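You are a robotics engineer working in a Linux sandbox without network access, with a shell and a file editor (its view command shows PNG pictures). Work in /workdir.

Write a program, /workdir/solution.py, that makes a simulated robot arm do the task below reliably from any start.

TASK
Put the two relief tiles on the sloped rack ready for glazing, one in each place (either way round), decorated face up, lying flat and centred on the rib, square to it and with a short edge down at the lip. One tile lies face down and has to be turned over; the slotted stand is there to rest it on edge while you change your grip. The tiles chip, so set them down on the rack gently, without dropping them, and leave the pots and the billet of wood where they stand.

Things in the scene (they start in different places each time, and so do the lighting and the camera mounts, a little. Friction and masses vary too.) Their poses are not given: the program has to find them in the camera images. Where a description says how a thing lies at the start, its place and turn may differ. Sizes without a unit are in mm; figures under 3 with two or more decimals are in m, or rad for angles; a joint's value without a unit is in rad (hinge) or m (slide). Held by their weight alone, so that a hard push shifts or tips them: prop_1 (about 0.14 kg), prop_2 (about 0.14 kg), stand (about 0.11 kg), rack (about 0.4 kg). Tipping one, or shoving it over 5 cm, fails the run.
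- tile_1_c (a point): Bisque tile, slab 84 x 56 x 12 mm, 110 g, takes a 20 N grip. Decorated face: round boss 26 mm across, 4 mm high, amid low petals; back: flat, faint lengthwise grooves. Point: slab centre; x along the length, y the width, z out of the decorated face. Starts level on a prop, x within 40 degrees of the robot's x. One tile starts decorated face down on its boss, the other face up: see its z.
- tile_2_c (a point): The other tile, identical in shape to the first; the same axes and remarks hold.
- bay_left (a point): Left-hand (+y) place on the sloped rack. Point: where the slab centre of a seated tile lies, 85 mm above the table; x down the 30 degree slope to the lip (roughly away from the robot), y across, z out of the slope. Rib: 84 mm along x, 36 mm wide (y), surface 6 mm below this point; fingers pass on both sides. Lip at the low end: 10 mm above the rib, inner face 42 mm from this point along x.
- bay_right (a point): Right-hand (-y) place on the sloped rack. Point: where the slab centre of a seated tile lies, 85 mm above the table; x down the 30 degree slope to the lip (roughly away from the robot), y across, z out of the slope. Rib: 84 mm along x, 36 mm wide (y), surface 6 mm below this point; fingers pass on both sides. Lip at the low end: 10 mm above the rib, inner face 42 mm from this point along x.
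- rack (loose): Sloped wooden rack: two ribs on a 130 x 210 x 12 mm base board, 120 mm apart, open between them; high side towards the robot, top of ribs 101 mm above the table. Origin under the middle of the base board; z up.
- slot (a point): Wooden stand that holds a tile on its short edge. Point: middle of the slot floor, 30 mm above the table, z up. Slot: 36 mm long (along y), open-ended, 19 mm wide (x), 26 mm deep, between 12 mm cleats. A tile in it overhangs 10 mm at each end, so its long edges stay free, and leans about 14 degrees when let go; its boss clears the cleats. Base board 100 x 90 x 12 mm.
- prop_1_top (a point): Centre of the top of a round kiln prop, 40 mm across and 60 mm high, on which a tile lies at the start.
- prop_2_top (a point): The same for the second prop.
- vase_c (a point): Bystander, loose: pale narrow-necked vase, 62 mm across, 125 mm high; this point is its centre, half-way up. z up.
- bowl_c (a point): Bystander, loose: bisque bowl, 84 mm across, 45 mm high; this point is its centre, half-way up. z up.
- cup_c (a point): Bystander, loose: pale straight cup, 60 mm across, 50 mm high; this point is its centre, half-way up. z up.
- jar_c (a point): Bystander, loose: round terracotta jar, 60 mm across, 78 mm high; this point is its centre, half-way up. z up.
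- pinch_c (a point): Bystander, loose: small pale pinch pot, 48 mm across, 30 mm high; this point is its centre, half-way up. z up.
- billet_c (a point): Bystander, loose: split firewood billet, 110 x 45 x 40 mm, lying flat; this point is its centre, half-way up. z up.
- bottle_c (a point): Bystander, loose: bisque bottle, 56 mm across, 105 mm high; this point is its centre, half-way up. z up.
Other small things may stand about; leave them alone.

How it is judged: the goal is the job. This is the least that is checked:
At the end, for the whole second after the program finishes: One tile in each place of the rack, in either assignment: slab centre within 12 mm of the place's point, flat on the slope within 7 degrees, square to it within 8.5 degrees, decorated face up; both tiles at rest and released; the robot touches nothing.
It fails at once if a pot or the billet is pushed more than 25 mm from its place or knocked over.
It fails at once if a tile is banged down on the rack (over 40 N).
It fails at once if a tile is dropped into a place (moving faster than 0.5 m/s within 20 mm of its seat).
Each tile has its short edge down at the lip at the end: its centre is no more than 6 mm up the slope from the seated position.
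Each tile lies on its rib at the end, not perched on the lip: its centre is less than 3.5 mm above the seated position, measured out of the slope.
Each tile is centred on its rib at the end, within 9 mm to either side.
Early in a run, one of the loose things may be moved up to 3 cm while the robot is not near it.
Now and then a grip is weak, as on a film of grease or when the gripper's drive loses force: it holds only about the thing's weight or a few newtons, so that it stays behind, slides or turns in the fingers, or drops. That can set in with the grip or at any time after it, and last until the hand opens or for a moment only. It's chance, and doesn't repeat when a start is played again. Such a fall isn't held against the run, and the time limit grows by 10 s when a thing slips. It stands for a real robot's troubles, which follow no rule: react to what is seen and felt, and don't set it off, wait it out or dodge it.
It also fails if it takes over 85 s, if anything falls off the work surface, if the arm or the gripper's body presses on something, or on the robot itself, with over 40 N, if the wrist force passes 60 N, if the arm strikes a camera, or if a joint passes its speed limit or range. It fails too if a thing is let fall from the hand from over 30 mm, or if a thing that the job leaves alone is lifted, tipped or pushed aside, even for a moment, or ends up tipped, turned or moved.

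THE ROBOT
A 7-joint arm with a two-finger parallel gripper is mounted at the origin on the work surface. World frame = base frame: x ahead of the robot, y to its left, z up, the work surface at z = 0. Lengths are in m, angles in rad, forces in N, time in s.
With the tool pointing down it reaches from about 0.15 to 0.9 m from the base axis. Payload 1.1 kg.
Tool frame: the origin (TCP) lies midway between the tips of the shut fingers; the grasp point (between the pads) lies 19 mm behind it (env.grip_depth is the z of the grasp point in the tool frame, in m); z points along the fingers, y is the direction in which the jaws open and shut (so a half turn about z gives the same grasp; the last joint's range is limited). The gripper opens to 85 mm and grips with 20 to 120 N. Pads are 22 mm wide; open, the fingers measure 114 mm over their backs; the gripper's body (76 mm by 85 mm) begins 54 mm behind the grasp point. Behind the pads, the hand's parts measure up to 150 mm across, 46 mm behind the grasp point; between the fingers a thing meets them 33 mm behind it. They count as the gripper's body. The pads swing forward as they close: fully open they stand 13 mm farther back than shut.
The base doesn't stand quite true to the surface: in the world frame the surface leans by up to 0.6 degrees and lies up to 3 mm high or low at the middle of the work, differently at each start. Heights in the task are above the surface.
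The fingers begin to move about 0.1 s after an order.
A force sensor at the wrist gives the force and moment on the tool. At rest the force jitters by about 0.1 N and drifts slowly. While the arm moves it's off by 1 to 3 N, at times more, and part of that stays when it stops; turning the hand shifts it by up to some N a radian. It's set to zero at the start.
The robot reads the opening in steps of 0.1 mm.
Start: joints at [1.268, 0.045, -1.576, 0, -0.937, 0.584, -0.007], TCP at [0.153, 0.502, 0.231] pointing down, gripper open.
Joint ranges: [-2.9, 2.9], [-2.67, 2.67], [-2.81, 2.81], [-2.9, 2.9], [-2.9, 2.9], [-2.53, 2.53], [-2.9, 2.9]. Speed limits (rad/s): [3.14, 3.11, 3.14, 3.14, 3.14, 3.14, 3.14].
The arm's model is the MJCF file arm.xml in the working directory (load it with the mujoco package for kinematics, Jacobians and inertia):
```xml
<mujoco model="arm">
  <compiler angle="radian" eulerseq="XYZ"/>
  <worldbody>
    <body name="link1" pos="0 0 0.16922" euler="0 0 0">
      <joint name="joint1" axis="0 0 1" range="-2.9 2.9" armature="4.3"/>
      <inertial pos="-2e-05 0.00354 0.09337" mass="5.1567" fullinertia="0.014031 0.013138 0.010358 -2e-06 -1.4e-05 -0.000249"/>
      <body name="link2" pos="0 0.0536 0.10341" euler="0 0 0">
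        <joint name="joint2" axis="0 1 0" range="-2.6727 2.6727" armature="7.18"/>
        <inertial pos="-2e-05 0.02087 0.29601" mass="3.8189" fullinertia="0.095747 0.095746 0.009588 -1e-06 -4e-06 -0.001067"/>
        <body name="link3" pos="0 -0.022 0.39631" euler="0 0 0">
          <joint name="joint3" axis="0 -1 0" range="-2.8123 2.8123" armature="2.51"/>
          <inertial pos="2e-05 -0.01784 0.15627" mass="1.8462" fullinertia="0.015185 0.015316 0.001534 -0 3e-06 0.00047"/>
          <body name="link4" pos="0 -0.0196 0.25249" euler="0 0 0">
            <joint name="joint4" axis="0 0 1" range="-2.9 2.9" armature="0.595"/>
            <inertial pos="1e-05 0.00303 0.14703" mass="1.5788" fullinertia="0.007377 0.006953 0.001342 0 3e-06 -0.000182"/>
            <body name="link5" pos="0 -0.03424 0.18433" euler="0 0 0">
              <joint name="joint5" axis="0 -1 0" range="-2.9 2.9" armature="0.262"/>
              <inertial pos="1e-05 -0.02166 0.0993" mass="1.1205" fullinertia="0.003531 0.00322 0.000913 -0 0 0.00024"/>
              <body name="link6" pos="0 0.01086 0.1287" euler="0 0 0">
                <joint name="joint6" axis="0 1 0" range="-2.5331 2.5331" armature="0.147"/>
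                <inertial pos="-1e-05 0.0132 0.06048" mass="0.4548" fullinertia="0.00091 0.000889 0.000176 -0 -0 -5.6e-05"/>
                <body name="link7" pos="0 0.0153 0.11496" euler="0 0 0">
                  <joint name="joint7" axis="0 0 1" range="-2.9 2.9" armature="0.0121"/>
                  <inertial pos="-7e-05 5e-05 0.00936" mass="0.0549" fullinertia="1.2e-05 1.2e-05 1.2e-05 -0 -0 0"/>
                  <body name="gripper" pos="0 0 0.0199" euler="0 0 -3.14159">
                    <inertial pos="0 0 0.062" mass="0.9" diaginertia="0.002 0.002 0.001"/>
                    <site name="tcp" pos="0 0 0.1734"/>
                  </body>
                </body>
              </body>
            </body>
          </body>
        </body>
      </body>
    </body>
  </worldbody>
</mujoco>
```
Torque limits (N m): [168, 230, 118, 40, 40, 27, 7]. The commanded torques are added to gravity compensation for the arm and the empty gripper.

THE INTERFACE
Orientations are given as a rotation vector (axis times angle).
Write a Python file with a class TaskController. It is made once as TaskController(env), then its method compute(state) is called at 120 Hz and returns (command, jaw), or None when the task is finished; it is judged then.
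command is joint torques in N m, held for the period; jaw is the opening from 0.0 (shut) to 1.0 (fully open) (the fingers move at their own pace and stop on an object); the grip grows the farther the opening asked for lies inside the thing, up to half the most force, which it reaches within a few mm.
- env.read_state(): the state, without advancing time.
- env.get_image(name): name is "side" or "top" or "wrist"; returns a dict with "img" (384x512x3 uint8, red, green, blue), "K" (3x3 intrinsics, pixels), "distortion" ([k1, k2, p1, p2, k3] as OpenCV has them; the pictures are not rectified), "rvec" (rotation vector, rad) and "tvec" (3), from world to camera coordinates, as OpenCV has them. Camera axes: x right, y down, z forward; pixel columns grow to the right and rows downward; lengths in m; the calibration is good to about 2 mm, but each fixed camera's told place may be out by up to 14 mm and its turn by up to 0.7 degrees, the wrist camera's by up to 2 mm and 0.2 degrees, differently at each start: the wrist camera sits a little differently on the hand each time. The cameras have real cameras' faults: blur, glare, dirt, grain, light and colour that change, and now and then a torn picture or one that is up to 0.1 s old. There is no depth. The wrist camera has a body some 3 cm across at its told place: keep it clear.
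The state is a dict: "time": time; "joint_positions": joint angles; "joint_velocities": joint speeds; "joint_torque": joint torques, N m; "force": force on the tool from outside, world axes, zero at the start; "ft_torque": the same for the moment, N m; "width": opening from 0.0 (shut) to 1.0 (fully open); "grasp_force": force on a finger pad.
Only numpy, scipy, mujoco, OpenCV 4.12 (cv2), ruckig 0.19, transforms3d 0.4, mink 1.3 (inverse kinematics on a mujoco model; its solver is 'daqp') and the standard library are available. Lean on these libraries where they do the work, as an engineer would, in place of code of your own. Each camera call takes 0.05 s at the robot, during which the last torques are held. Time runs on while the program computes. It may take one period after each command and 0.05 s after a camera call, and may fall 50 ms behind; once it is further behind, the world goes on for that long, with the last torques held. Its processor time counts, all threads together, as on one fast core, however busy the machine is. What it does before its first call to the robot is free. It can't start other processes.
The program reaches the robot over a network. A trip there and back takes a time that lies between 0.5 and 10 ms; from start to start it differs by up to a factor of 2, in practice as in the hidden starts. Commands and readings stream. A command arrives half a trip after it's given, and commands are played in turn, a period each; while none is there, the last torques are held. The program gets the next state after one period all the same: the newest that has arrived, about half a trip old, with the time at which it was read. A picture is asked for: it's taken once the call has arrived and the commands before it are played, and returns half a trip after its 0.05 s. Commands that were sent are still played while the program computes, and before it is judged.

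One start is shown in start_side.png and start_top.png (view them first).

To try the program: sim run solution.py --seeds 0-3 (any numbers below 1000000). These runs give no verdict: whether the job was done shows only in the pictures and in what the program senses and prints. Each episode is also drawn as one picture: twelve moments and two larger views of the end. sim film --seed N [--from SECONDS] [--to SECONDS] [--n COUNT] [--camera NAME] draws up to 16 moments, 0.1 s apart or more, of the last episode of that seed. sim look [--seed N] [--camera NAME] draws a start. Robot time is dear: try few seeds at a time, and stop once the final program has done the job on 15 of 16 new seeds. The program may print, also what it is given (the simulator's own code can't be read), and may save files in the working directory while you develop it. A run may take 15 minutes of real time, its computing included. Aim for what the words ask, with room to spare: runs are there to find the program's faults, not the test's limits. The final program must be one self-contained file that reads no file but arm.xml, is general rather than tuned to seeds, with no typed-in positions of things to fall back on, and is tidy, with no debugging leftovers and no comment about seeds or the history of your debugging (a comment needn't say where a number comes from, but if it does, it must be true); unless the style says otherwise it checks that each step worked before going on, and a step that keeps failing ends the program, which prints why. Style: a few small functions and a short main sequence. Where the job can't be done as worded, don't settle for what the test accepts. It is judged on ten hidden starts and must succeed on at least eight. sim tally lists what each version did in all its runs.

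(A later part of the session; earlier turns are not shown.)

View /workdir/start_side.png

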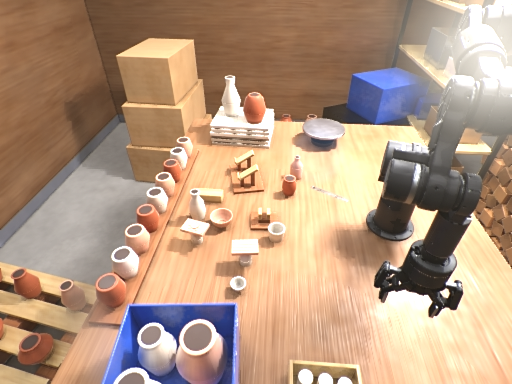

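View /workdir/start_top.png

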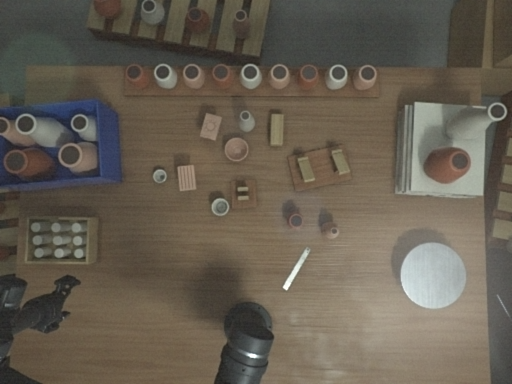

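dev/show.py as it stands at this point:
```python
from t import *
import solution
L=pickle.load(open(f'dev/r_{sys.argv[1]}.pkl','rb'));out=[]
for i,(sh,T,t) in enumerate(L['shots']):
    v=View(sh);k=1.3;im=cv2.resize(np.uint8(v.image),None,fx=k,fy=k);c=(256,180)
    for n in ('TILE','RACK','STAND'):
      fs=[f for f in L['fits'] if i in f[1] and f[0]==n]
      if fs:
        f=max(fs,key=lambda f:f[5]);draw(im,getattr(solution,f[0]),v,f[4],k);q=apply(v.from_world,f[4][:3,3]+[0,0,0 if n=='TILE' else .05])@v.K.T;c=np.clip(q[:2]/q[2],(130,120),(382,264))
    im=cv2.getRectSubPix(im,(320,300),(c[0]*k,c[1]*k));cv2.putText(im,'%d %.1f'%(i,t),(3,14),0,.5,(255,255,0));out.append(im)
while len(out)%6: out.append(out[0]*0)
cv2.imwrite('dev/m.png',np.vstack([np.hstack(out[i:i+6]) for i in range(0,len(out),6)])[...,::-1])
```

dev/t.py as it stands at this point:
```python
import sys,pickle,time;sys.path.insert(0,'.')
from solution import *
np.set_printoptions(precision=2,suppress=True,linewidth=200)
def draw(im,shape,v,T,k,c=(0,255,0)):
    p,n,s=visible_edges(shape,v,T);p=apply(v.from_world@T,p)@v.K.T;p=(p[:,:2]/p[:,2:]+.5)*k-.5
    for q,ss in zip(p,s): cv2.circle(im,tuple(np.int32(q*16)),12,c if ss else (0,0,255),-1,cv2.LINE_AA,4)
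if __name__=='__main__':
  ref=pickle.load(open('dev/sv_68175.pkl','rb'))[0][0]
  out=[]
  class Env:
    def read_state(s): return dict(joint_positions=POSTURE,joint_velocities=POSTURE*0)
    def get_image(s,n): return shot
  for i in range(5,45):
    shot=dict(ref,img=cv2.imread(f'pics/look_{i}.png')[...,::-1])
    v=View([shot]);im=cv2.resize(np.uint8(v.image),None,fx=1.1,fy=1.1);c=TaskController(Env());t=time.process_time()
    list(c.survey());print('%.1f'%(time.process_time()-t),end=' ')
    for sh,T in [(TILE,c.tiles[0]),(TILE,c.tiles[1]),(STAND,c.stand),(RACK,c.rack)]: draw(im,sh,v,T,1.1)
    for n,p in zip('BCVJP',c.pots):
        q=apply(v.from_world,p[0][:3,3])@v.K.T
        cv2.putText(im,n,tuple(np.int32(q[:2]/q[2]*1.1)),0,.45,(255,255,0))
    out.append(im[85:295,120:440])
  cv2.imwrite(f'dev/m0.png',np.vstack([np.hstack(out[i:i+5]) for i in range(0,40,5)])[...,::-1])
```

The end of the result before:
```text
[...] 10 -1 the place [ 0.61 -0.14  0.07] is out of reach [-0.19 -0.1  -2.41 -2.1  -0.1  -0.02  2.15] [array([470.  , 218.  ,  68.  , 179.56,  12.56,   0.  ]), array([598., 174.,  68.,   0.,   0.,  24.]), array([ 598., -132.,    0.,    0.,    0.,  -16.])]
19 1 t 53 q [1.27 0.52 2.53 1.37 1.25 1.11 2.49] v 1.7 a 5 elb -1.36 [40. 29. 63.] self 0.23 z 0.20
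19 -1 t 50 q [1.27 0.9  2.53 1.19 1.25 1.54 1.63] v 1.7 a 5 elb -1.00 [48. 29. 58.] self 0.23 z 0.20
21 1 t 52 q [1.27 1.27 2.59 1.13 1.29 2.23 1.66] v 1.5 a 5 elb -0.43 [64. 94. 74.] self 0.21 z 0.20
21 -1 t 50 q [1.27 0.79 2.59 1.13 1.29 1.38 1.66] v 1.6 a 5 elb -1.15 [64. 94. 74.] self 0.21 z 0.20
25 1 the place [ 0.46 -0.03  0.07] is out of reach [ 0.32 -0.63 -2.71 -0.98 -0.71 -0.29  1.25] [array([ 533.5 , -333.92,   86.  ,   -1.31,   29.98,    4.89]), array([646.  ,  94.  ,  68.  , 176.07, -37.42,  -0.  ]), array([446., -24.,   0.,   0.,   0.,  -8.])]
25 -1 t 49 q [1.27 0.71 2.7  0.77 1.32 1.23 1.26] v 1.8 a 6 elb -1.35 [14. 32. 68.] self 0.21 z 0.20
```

```bash
cd /workdir; python dev/show.py 62432; cp dev/r_62432.pkl dev/r_a1.pkl
```

View /workdir/dev/m.png

View /workdir/pics/film_3_1.png

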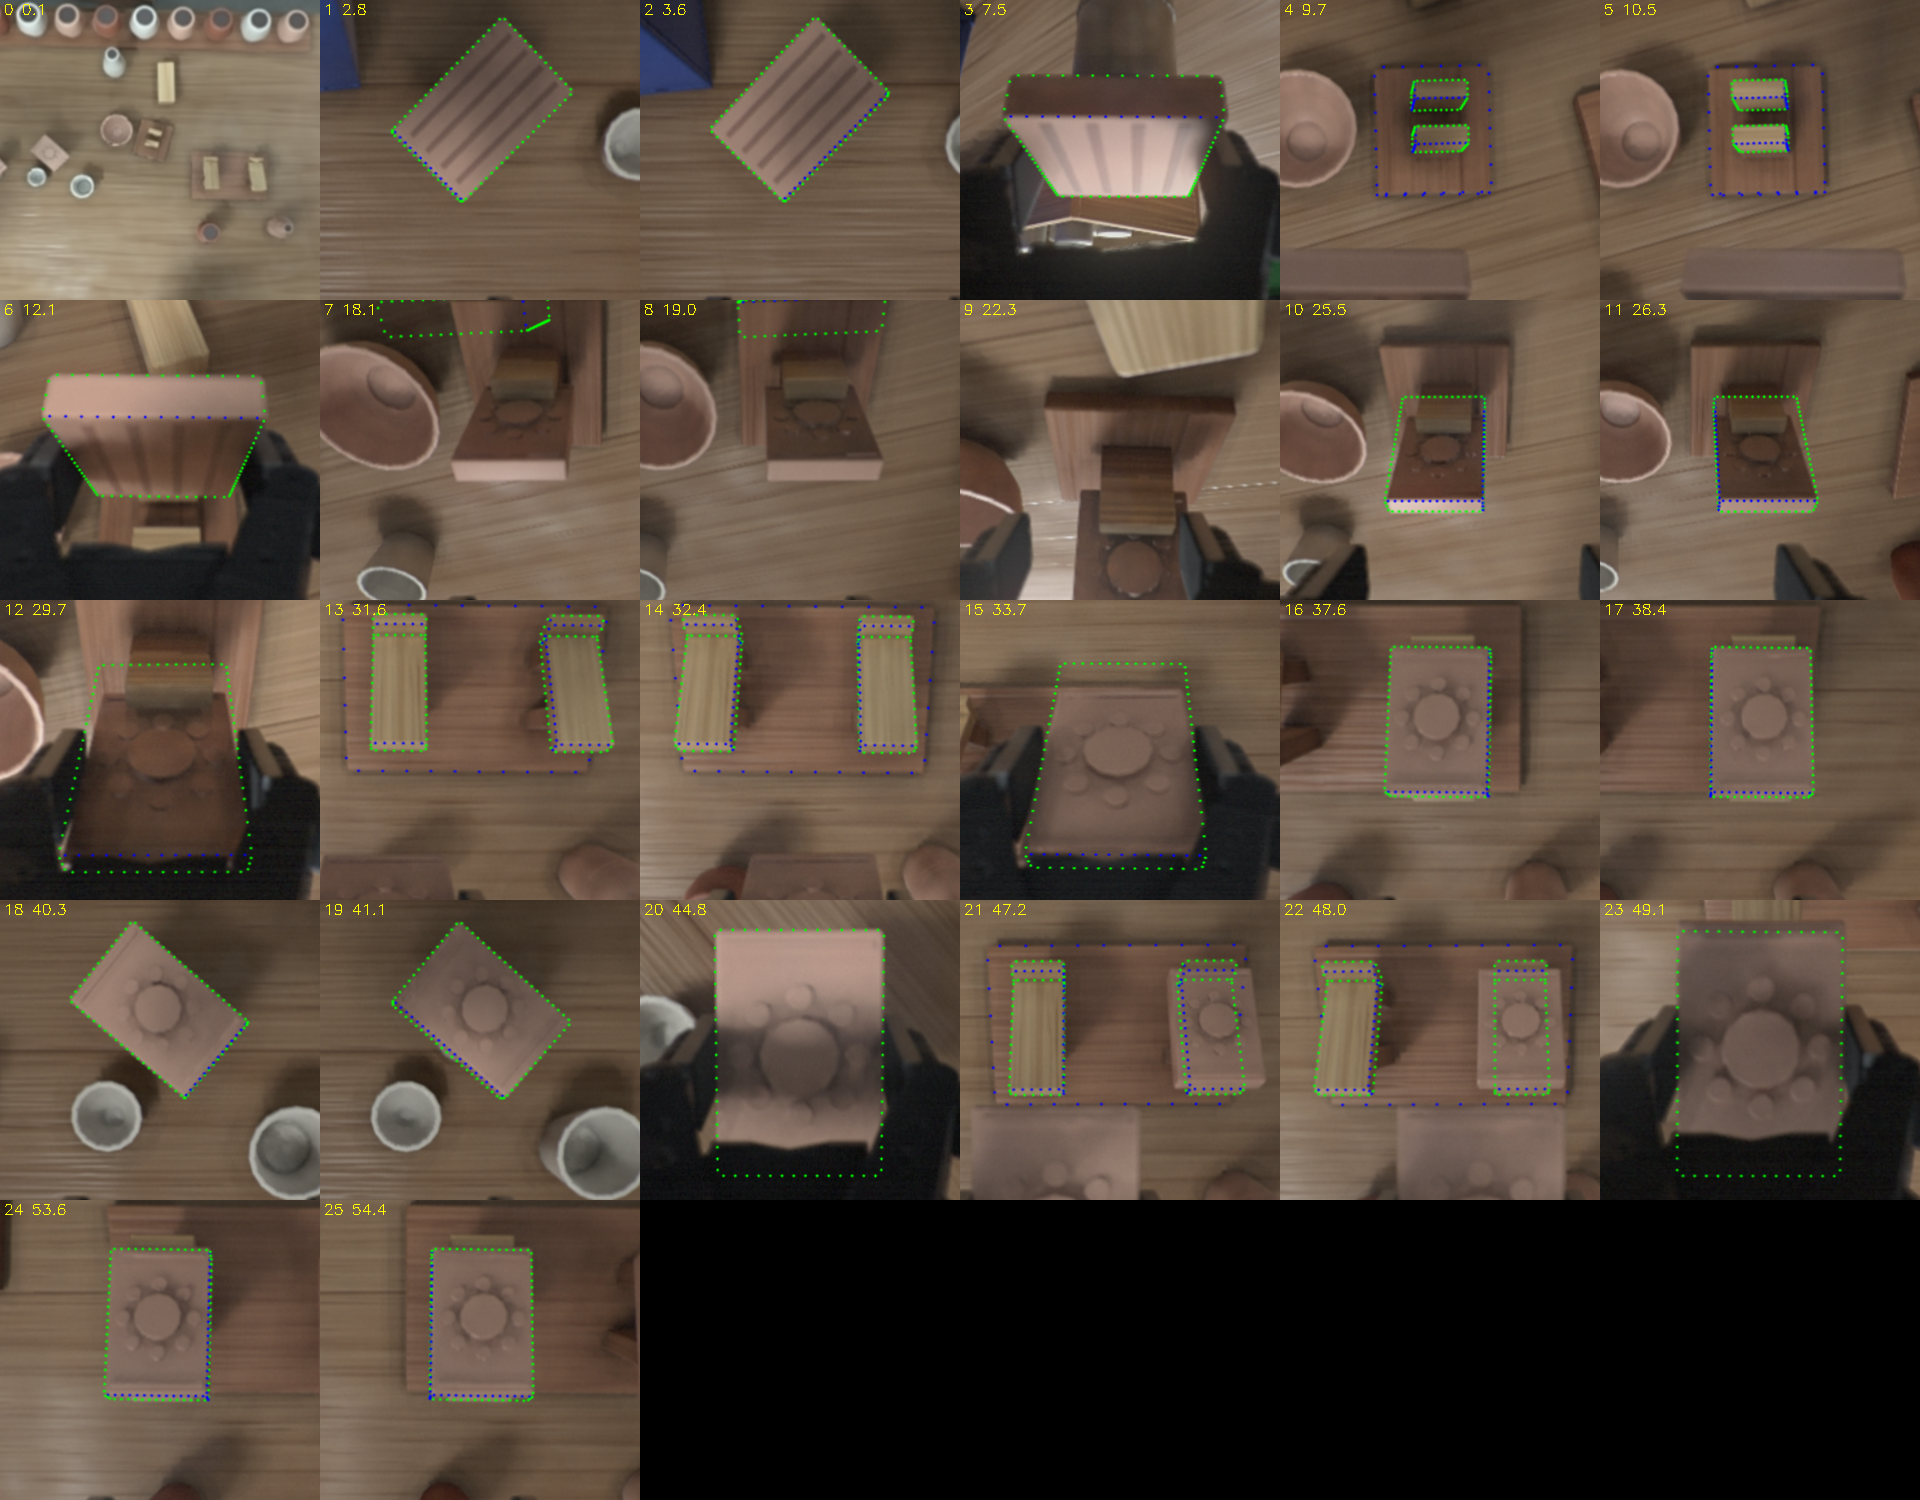

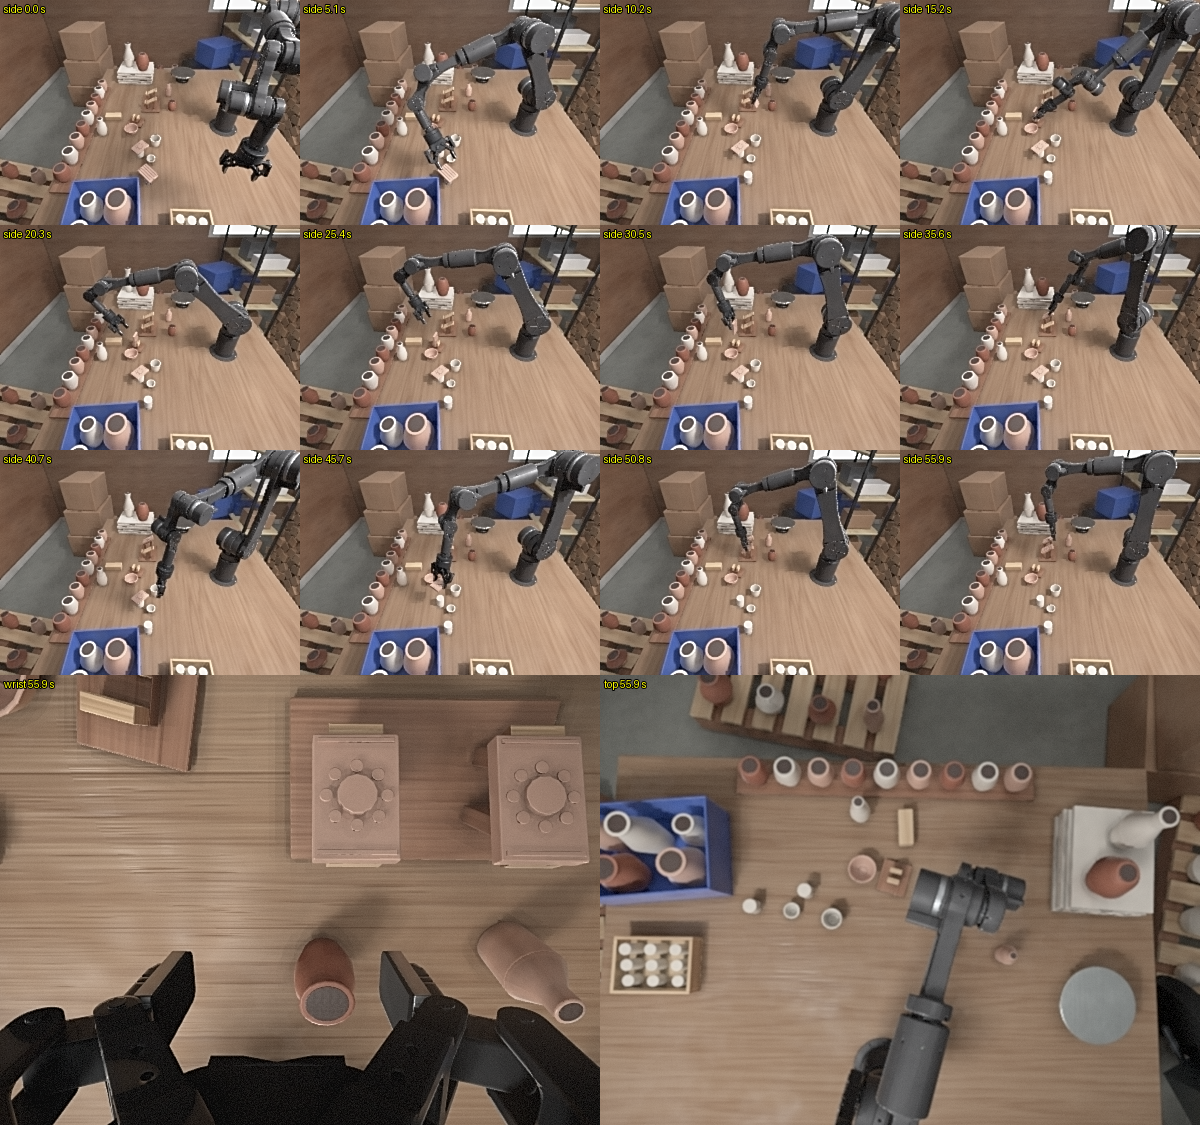

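```bash
cd /workdir; cat > dev/f.py <<'E'
from t import *
L=np.array(pickle.load(open(f'dev/r_{sys.argv[1]}.pkl','rb'))['log'])
class Env:
    def read_state(s): return {}
a=Arm(Env());np.set_printoptions(precision=1)
for w in sys.argv[2:]:
  t0,t1,k=map(float,w.split(','));print()
  for r in L[(L[:,0]>t0)&(L[:,0]<t1)][::int(k)]:
    T=a.tool(r[1:8]);print('%.2f'%r[0],T[:3,3]/MM,(T-a.tool(r[8:15]))[:3,3]/MM,r[15:18],r[18:21])
E
python dev/f.py a1 5.6,7.6,6 12.9,15.4,5 50.4,52,4
```

```text

5.61 [467.7 404.1 117.6] [-0.2  0.1 -0. ] [-0.6  0.7 -0. ] [76.  0. 76.]
5.66 [467.8 404.  110.2] [-0.1  0.  -0. ] [-0.1  0.1 -0.1] [76.  0. 76.]
5.71 [468.  404.1 102.7] [0.1 0.1 0. ] [-1.  -0.1 -1.3] [76.  0. 76.]
5.76 [468.  404.   95.3] [0.1 0.1 0. ] [-0.9  0.7 -0.2] [76.  0. 76.]
5.81 [468.  403.9  87.8] [0.2 0.  0.1] [-1.  -0.  -0.3] [76.  0. 76.]
5.86 [468.  403.8  80.4] [ 0.1 -0.   0.1] [-0.3 -0.1  0.1] [76.  0. 76.]
5.91 [468.  403.7  73.8] [ 0.2 -0.1  0.1] [-1.2  0.9 -0.9] [76.  0. 76.]
5.96 [468.  403.7  68.4] [ 0.1 -0.   0.2] [-1.2  0.  -1. ] [76.  0. 76.]
6.01 [468.  403.8  64.4] [0.1 0.  0.2] [-0.8  0.2 -0.3] [76.  0. 76.]
6.06 [468.  403.8  62. ] [0.2 0.  0.2] [-0.2 -0.1 -0. ] [76.  0. 76.]
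6.11 [468.  403.8  60.9] [0.2 0.  0.2] [-0.6  0.6 -0.2] [76.  0. 76.]
6.16 [468.  403.8  60.7] [0.1 0.  0.3] [-0.5  0.2 -0.2] [76.  0. 76.]
6.21 [468.  403.7  60.7] [0.1 0.  0.3] [-0.7  0.2  0. ] [76.  0. 76.]
6.26 [468.  403.8  60.7] [0. 0. 0.] [-0.8  0.4 -0.1] [76.   0.  75.4]
6.31 [468.  403.8  60.8] [0. 0. 0.] [-0.6  0.2  0.2] [76.   0.  71.7]
6.36 [468.  403.8  60.7] [0. 0. 0.] [-0.6  0.4  0.1] [76.   0.  68.1]
6.41 [468.  403.8  60.7] [0. 0. 0.] [-0.9  0.2  0. ] [73.1  0.  64.4]
6.46 [468.  403.8  60.7] [0. 0. 0.] [-1.   0.4  0.1] [69.5  0.  61.7]
6.51 [468.  403.8  60.7] [0. 0. 0.] [-0.6  0.3  0.1] [65.8  0.  59.9]
6.56 [468.  403.8  60.7] [0. 0. 0.] [-0.6  0.1  0. ] [62.4  0.  58. ]
6.61 [468.  403.8  60.7] [0. 0. 0.] [-0.7  0.4  0. ] [60.5  0.  56.2]
6.66 [468.  403.8  60.7] [0. 0. 0.] [-0.9  0.3 -0. ] [58.8  0.  55. ]
6.71 [468.  403.7  60.7] [0. 0. 0.] [-0.9 -0.3  0.5] [56.9  0.5 55. ]
6.76 [468.  403.8  60.8] [0. 0. 0.] [-0.1 -0.7  3.5] [55.5 16.7 55. ]
6.81 [468.  403.8  60.8] [0. 0. 0.] [-0.1 -0.6  4.8] [55.4 19.5 55. ]
6.86 [468.  403.8  60.8] [0. 0. 0.] [-0.1 -0.5  5. ] [55.4 19.5 55. ]
6.91 [468.  403.8  60.8] [0. 0. 0.] [-0.2 -0.8  4.9] [55.4 19.5 55. ]
6.96 [468.  403.8  60.9] [-0.  -0.  -0.1] [-0.1  0.5  1.3] [55.4 19.3 55. ]
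7.01 [468.1 403.8  61.3] [ 0.1  0.  -0.2] [-0.6  0.1 -1.4] [55.4 19.6 55. ]
7.06 [468.4 403.9  62.4] [ 0.4  0.1 -0.4] [-0.3  0.  -1.7] [55.4 19.6 55. ]
7.11 [468.4 403.8  64.3] [ 0.4  0.  -0.5] [-0.8  0.9 -1.1] [55.4 19.6 55. ]
7.16 [468.2 403.6  66.4] [ 0.2 -0.1 -0.4] [-0.9  0.9 -1.5] [55.4 19.6 55. ]
7.21 [468.  403.6  68.5] [ 0.1 -0.2 -0.2] [-0.9  0.  -1.3] [55.4 19.6 55. ]
7.26 [467.9 403.6  69.7] [ 0.1 -0.2 -0.2] [-0.7 -0.  -1.1] [55.4 19.6 55. ]
7.31 [467.9 403.6  70.2] [ 0.1 -0.1 -0.2] [-0.7  0.2 -0.9] [55.4 19.6 55. ]
7.36 [467.9 403.6  70.2] [ 0.1 -0.2 -0.2] [-1.  -0.1 -1.4] [55.4 19.6 55. ]
7.41 [467.9 403.6  70.2] [ 0.1 -0.2 -0.2] [-0.7 -0.1 -1.2] [55.4 19.6 55. ]
7.46 [467.9 403.6  70.2] [0. 0. 0.] [-0.5  0.  -1. ] [55.4 19.6 55. ]
7.51 [467.9 403.6  70.2] [0. 0. 0.] [-0.8  0.1 -1.1] [55.4 19.6 55. ]

12.91 [581.3 -29.6  95.6] [-0. -0. -0.] [-1.   0.2 -1.9] [55.4 19.7 55. ]
12.95 [581.3 -29.6  95.7] [ 0. -0.  0.] [-1.1  0.4 -1.2] [55.4 19.7 55. ]
12.99 [581.3 -29.6  95.5] [-0. -0.  0.] [-0.6 -0.1 -1.2] [55.4 19.7 55. ]
13.03 [581.1 -29.6  94.8] [-0.2 -0.  -0.2] [-1.1  0.2 -1. ] [55.4 19.7 55. ]
13.07 [581.  -29.6  93.7] [-0.3  0.  -0.4] [-1.   0.7 -1.2] [55.4 19.7 55. ]
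13.12 [581.  -29.6  92.4] [-0.3  0.  -0.5] [-0.9  0.7 -1.1] [55.4 19.7 55. ]
13.16 [581.  -29.6  90.8] [-0.3  0.  -0.4] [-1.4  0.3 -1.1] [55.4 19.7 55. ]
13.20 [581.  -29.7  88.9] [-0.2 -0.  -0.4] [-1.1  0.2 -0.8] [55.4 19.7 55. ]
13.24 [581.1 -29.7  86.6] [-0.2 -0.  -0.3] [-0.2  0.5 -1.4] [55.4 19.7 55. ]
13.28 [581.1 -29.7  84.2] [-0.1 -0.  -0.2] [-0.3  0.9 -1.6] [55.4 19.7 55. ]
13.32 [581.2 -29.7  81.8] [-0.1 -0.  -0.1] [-0.5  0.7 -1.9] [55.4 19.7 55. ]
13.37 [581.2 -29.7  79.4] [-0.1  0.  -0.1] [-0.7  0.6 -1.1] [55.4 19.7 55. ]
13.41 [581.2 -29.7  76.9] [-0.   0.  -0.1] [-1.  -0.2 -2. ] [55.4 19.7 55. ]
13.45 [581.2 -29.6  74.4] [-0.   0.1 -0. ] [-1.1 -0.4 -1.4] [55.4 19.7 55. ]
13.49 [581.2 -29.6  72. ] [-0.   0.1 -0. ] [-1.5 -0.  -1.7] [55.4 19.7 55. ]
13.53 [581.2 -29.6  69.8] [ 0.   0.1 -0. ] [-1.1  0.3 -2. ] [55.4 19.7 55. ]
13.57 [581.2 -29.7  68. ] [ 0.   0.1 -0. ] [-1.1 -0.1 -1.7] [55.4 19.7 55. ]
13.62 [581.2 -29.7  66.5] [ 0.   0.1 -0. ] [-1.1  0.  -2.1] [55.4 19.7 55. ]
13.66 [581.2 -29.7  65.5] [ 0.   0.1 -0. ] [-0.5  0.2 -1.8] [55.4 19.7 55. ]
13.70 [581.2 -29.7  64.9] [ 0.   0.1 -0. ] [-0.9  0.2 -2.3] [55.4 19.7 55. ]
13.74 [581.3 -29.6  64.7] [0.1 0.2 0. ] [-0.6  0.2 -1.7] [55.4 19.7 55. ]
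13.78 [581.3 -29.6  64.7] [0.2 0.2 0.1] [-0.8  0.4 -1.7] [55.4 19.7 55. ]
13.82 [581.3 -29.6  64.7] [0.2 0.2 0.1] [-0.8  0.4 -2. ] [55.4 19.7 55. ]
13.87 [581.3 -29.6  64.7] [0. 0. 0.] [-0.6  0.6 -1.8] [55.4 19.7 55. ]
13.91 [581.3 -29.6  64.7] [ 0. -0.  0.] [-0.7  0.3 -1.8] [55.4 19.7 55. ]
13.95 [581.3 -29.6  64.7] [ 0. -0.  0.] [-1.   0.4 -1.8] [55.4 19.7 55. ]
13.99 [581.4 -29.5  64.8] [0.1 0.  0.2] [-0.6  0.2 -1.6] [55.4 19.7 55. ]
14.03 [581.5 -29.3  64.7] [0.2 0.3 0.2] [-0.6  0.5 -1.6] [55.4 19.7 55. ]
14.07 [581.3 -29.2  64.2] [-0.   0.4 -0.1] [-0.7  0.6 -1.5] [55.4 19.7 55. ]
14.12 [581.1 -29.3  63.7] [-0.2  0.3 -0.4] [-0.7  0.2 -1.8] [55.4 19.7 55. ]
14.16 [581.  -29.5  63.2] [-0.3  0.2 -0.5] [-0.8  0.5 -1.2] [55.4 19.7 55. ]
14.20 [580.9 -29.6  62.8] [-0.4  0.  -0.5] [-0.6  0.3 -1.4] [55.4 19.7 55. ]
14.24 [581.  -29.7  62.5] [-0.3 -0.1 -0.4] [-0.8  0.4 -1.3] [55.4 19.7 55. ]
14.28 [581.  -29.7  62.2] [-0.2 -0.1 -0.3] [-0.9  0.4 -1.4] [55.4 19.7 55. ]
14.32 [581.1 -29.7  61.9] [-0.2 -0.  -0.2] [-1.   0.4 -1.4] [55.4 19.7 55. ]
14.37 [581.2 -29.7  61.5] [-0.1 -0.  -0.1] [-1.1  0.2 -1.6] [55.4 19.7 55. ]
14.41 [581.2 -29.7  61.2] [-0.1  0.  -0.1] [-1.1  0.5 -1.6] [55.4 19.7 55. ]
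14.45 [581.2 -29.7  60.8] [-0.   0.  -0.1] [-1.5  0.5 -1.7] [55.4 19.7 55. ]
14.49 [581.2 -29.7  60.4] [-0.  0. -0.] [-1.   0.4 -1.6] [55.4 19.7 55. ]
14.53 [581.4 -29.7  60.3] [0. 0. 0.] [-1.8  1.   1.8] [55.4 20.  55. ]
14.57 [581.5 -29.7  60.4] [0. 0. 0.] [-0.6  0.6 -1.4] [55.4 19.7 56.2]
14.62 [581.5 -29.7  60.4] [0. 0. 0.] [-0.8  0.5 -1.7] [55.4 19.7 57.7]
14.66 [581.5 -29.7  60.4] [0. 0. 0.] [-1.   0.4 -1.9] [55.4 19.2 59.3]
14.70 [581.6 -29.7  60.4] [0. 0. 0.] [-0.1  0.3 -0.5] [56.5  0.3 60.8]
14.74 [581.5 -29.7  60.4] [0. 0. 0.] [-1.   0.3 -0.1] [58.  0. 62.]
14.78 [581.5 -29.7  60.4] [0. 0. 0.] [-0.9  0.3 -0.3] [59.4  0.  65. ]
14.82 [581.5 -29.7  60.4] [0. 0. 0.] [-0.8  0.1 -0.2] [61.   0.  68.1]
14.87 [581.5 -29.7  60.4] [0. 0. 0.] [-1.   0.4 -0.4] [62.6  0.  71.1]
14.91 [581.5 -29.7  60.4] [0. 0. 0.] [-1.   0.4 -0.2] [65.5  0.  74.2]
14.95 [581.5 -29.7  60.4] [0. 0. 0.] [-0.9  0.3 -0.2] [68.5  0.  76. ]
14.99 [581.5 -29.7  60.4] [0. 0. 0.] [-0.9  0.6 -0.3] [71.6  0.  76. ]
15.03 [581.5 -29.7  60.4] [0. 0. 0.] [-0.9  0.4 -0.2] [74.6  0.  76. ]
15.07 [581.5 -29.7  60.4] [0. 0. 0.] [-0.7  0.5 -0.4] [75.9  0.  76. ]
15.12 [581.5 -29.7  60.4] [0. 0. 0.] [-1.   0.5 -0.4] [76.  0. 76.]
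15.16 [581.5 -29.7  60.4] [0. 0. 0.] [-0.8  0.5 -0.3] [76.  0. 76.]
15.20 [581.5 -29.7  60.4] [ 0. -0.  0.] [-0.7  0.3 -0.4] [76.  0. 76.]
15.24 [581.5 -29.7  60.4] [-0.  -0.  -0.1] [-0.6  0.4 -0.6] [76.  0. 76.]
15.28 [581.5 -29.6  60.6] [-0.1  0.1 -0.1] [-0.9  0.4 -0.8] [76.  0. 76.]
15.32 [581.4 -29.7  61.4] [-0.2  0.  -0.1] [-0.8  0.1 -1.2] [76.  0. 76.]
15.37 [581.4 -29.7  62.8] [-0.1 -0.1 -0. ] [-0.5 -0.5 -0.5] [76.  0. 76.]

50.41 [ 500.4 -189.4   82.6] [ 0.4 -0.1 -0.1] [-0.3 -0.4 -0.3] [55.4 18.4 55. ]
50.44 [ 500.4 -189.4   81.1] [ 0.4 -0.1 -0. ] [-0.9 -0.2 -0.6] [55.4 18.4 55. ]
50.48 [ 500.4 -189.4   79.9] [ 0.4 -0.1 -0. ] [-0.3 -0.3 -0.5] [55.4 18.4 55. ]
50.51 [ 500.4 -189.4   78.9] [ 0.4 -0.  -0. ] [-0.7 -0.3 -0.6] [55.4 18.4 55. ]
50.54 [ 500.4 -189.4   78.2] [ 0.4 -0.  -0. ] [-0.4  0.  -0.8] [55.4 18.4 55. ]
50.58 [ 500.4 -189.4   77.7] [ 0.4 -0.  -0. ] [-0.6 -0.  -0.5] [55.4 18.4 55. ]
50.61 [ 500.5 -189.4   77.6] [ 0.4 -0.1  0. ] [ 0.1 -0.4 -0.3] [55.4 18.4 55. ]
50.64 [ 500.5 -189.4   77.6] [ 0.4 -0.1  0.1] [-0.3  0.  -0.4] [55.4 18.4 55. ]
50.67 [ 500.4 -189.4   77.6] [ 0.3 -0.   0.1] [-0.3 -0.  -0.7] [55.4 18.4 55. ]
50.71 [ 500.4 -189.4   77.6] [ 0.3 -0.   0.1] [-0.5 -0.2 -0.5] [55.4 18.4 55. ]
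50.74 [ 500.3 -189.4   77.6] [0. 0. 0.] [-0.5 -0.2 -0.5] [55.4 18.4 55. ]
50.77 [ 500.4 -189.4   77.6] [0. 0. 0.] [-0.2 -0.2 -0.4] [55.4 18.4 55. ]
50.81 [ 500.4 -189.4   77.6] [ 0. -0.  0.] [-0.2 -0.1 -0.5] [55.4 18.4 55. ]
50.84 [ 500.4 -189.4   77.6] [ 0.  -0.   0.1] [-0.4 -0.3 -0.5] [55.4 18.4 55. ]
50.88 [ 500.3 -189.4   77.6] [ 0.  -0.   0.1] [-0.4 -0.1 -0.5] [55.4 18.4 55. ]
50.91 [ 500.3 -189.4   77.6] [ 0.  -0.   0.2] [-0.3 -0.1 -0.4] [55.4 18.4 55. ]
50.94 [ 500.4 -189.4   77.5] [0.  0.  0.2] [-0.3  0.1 -0.2] [55.4 18.4 55. ]
50.98 [ 500.5 -189.4   77.2] [ 0.2 -0.   0.2] [-0.5  0.1 -0.1] [55.4 18.4 55. ]
51.01 [ 500.6 -189.5   76.9] [ 0.3 -0.1  0.1] [-0.3  0.1 -0.4] [55.4 18.4 55. ]
51.04 [ 500.6 -189.5   76.5] [ 0.3 -0.1 -0. ] [-0.5 -0.1 -0.3] [55.4 18.4 55. ]
51.08 [ 500.5 -189.4   76.1] [ 0.2 -0.1 -0.1] [-0.9  0.1 -0.1] [55.4 18.4 55. ]
51.11 [ 500.3 -189.4   75.8] [-0.   0.  -0.1] [-0.9  0.  -0.4] [55.4 18.4 55. ]
51.14 [ 500.1 -189.3   75.5] [-0.2  0.1 -0.1] [-1.  -0.  -0.7] [55.4 18.4 55. ]
51.17 [ 499.9 -189.2   75.2] [-0.3  0.1 -0. ] [-1.2  0.2 -0.1] [55.4 18.4 55. ]
51.21 [ 499.8 -189.2   74.9] [-0.5  0.2  0. ] [-1.8  0.1  0.2] [55.4 18.4 55. ]
51.24 [ 499.6 -189.2   74.7] [-0.6  0.2  0.1] [-1.9 -0.1  0.4] [55.4 18.5 55. ]
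51.27 [ 499.5 -189.1   74.4] [-0.8  0.3  0.2] [-2.2  0.5  0.4] [55.4 18.5 55. ]
51.31 [ 499.3 -189.1   74.2] [-0.9  0.3  0.3] [-2.1  0.2  0.7] [55.4 18.5 55. ]
51.34 [ 499.3 -189.1   73.9] [-0.9  0.3  0.3] [-2.1 -0.   1. ] [55.4 18.5 55. ]
51.38 [ 499.4 -189.1   73.5] [-0.8  0.3  0.3] [-2.   0.2  0.9] [55.4 18.5 55. ]
51.41 [ 499.5 -189.2   73.1] [0. 0. 0.] [-2.4  0.3  3.4] [55.4 18.7 55. ]
51.44 [ 499.6 -189.2   73.2] [0. 0. 0.] [-2.9  0.5  4.1] [55.4 18.8 55.6]
51.48 [ 499.5 -189.1   73.1] [0. 0. 0.] [-2.7  0.3  3.7] [55.4 18.8 56.8]
51.51 [ 499.5 -189.2   73.1] [0. 0. 0.] [-2.7  0.1  3.8] [55.4 18.8 58. ]
51.54 [ 499.5 -189.2   73.1] [0. 0. 0.] [-2.6  0.2  3.8] [55.4 18.1 59.3]
51.58 [ 499.6 -189.1   73.1] [0. 0. 0.] [-0.  -0.1  0. ] [56.1  0.  60.5]
51.61 [ 499.6 -189.2   73.1] [0. 0. 0.] [ 0.  -0.1  0.3] [57.3  0.  61.7]
51.64 [ 499.6 -189.1   73.1] [0. 0. 0.] [-0.4  0.   0. ] [58.6  0.  63.2]
51.67 [ 499.6 -189.1   73.1] [0. 0. 0.] [-0.4 -0.   0.5] [59.8  0.  65.7]
51.71 [ 499.6 -189.2   73.1] [0. 0. 0.] [-0.3  0.   0.3] [61.   0.  68.1]
51.74 [ 499.6 -189.1   73.1] [0. 0. 0.] [-0.5  0.1  0.3] [62.1  0.  70.5]
51.77 [ 499.6 -189.1   73.1] [0. 0. 0.] [-0.1  0.5  0.3] [64.3  0.  73. ]
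51.81 [ 499.6 -189.1   73.1] [0. 0. 0.] [-0.5  0.3  0.2] [66.7  0.  75.4]
51.84 [ 499.6 -189.1   73.1] [0. 0. 0.] [-0.4 -0.1  0.6] [69.2  0.  76. ]
51.88 [ 499.6 -189.1   73.1] [0. 0. 0.] [-0.2  0.2  0.4] [71.6  0.  76. ]
51.91 [ 499.6 -189.1   73.1] [0. 0. 0.] [-0.5  0.2  0.3] [74.  0. 76.]
51.94 [ 499.6 -189.1   73.1] [0. 0. 0.] [-0.4  0.1  0.2] [75.8  0.  76. ]
51.98 [ 499.6 -189.1   73.1] [0. 0. 0.] [-0.5  0.1  0.2] [76.  0. 76.]
```

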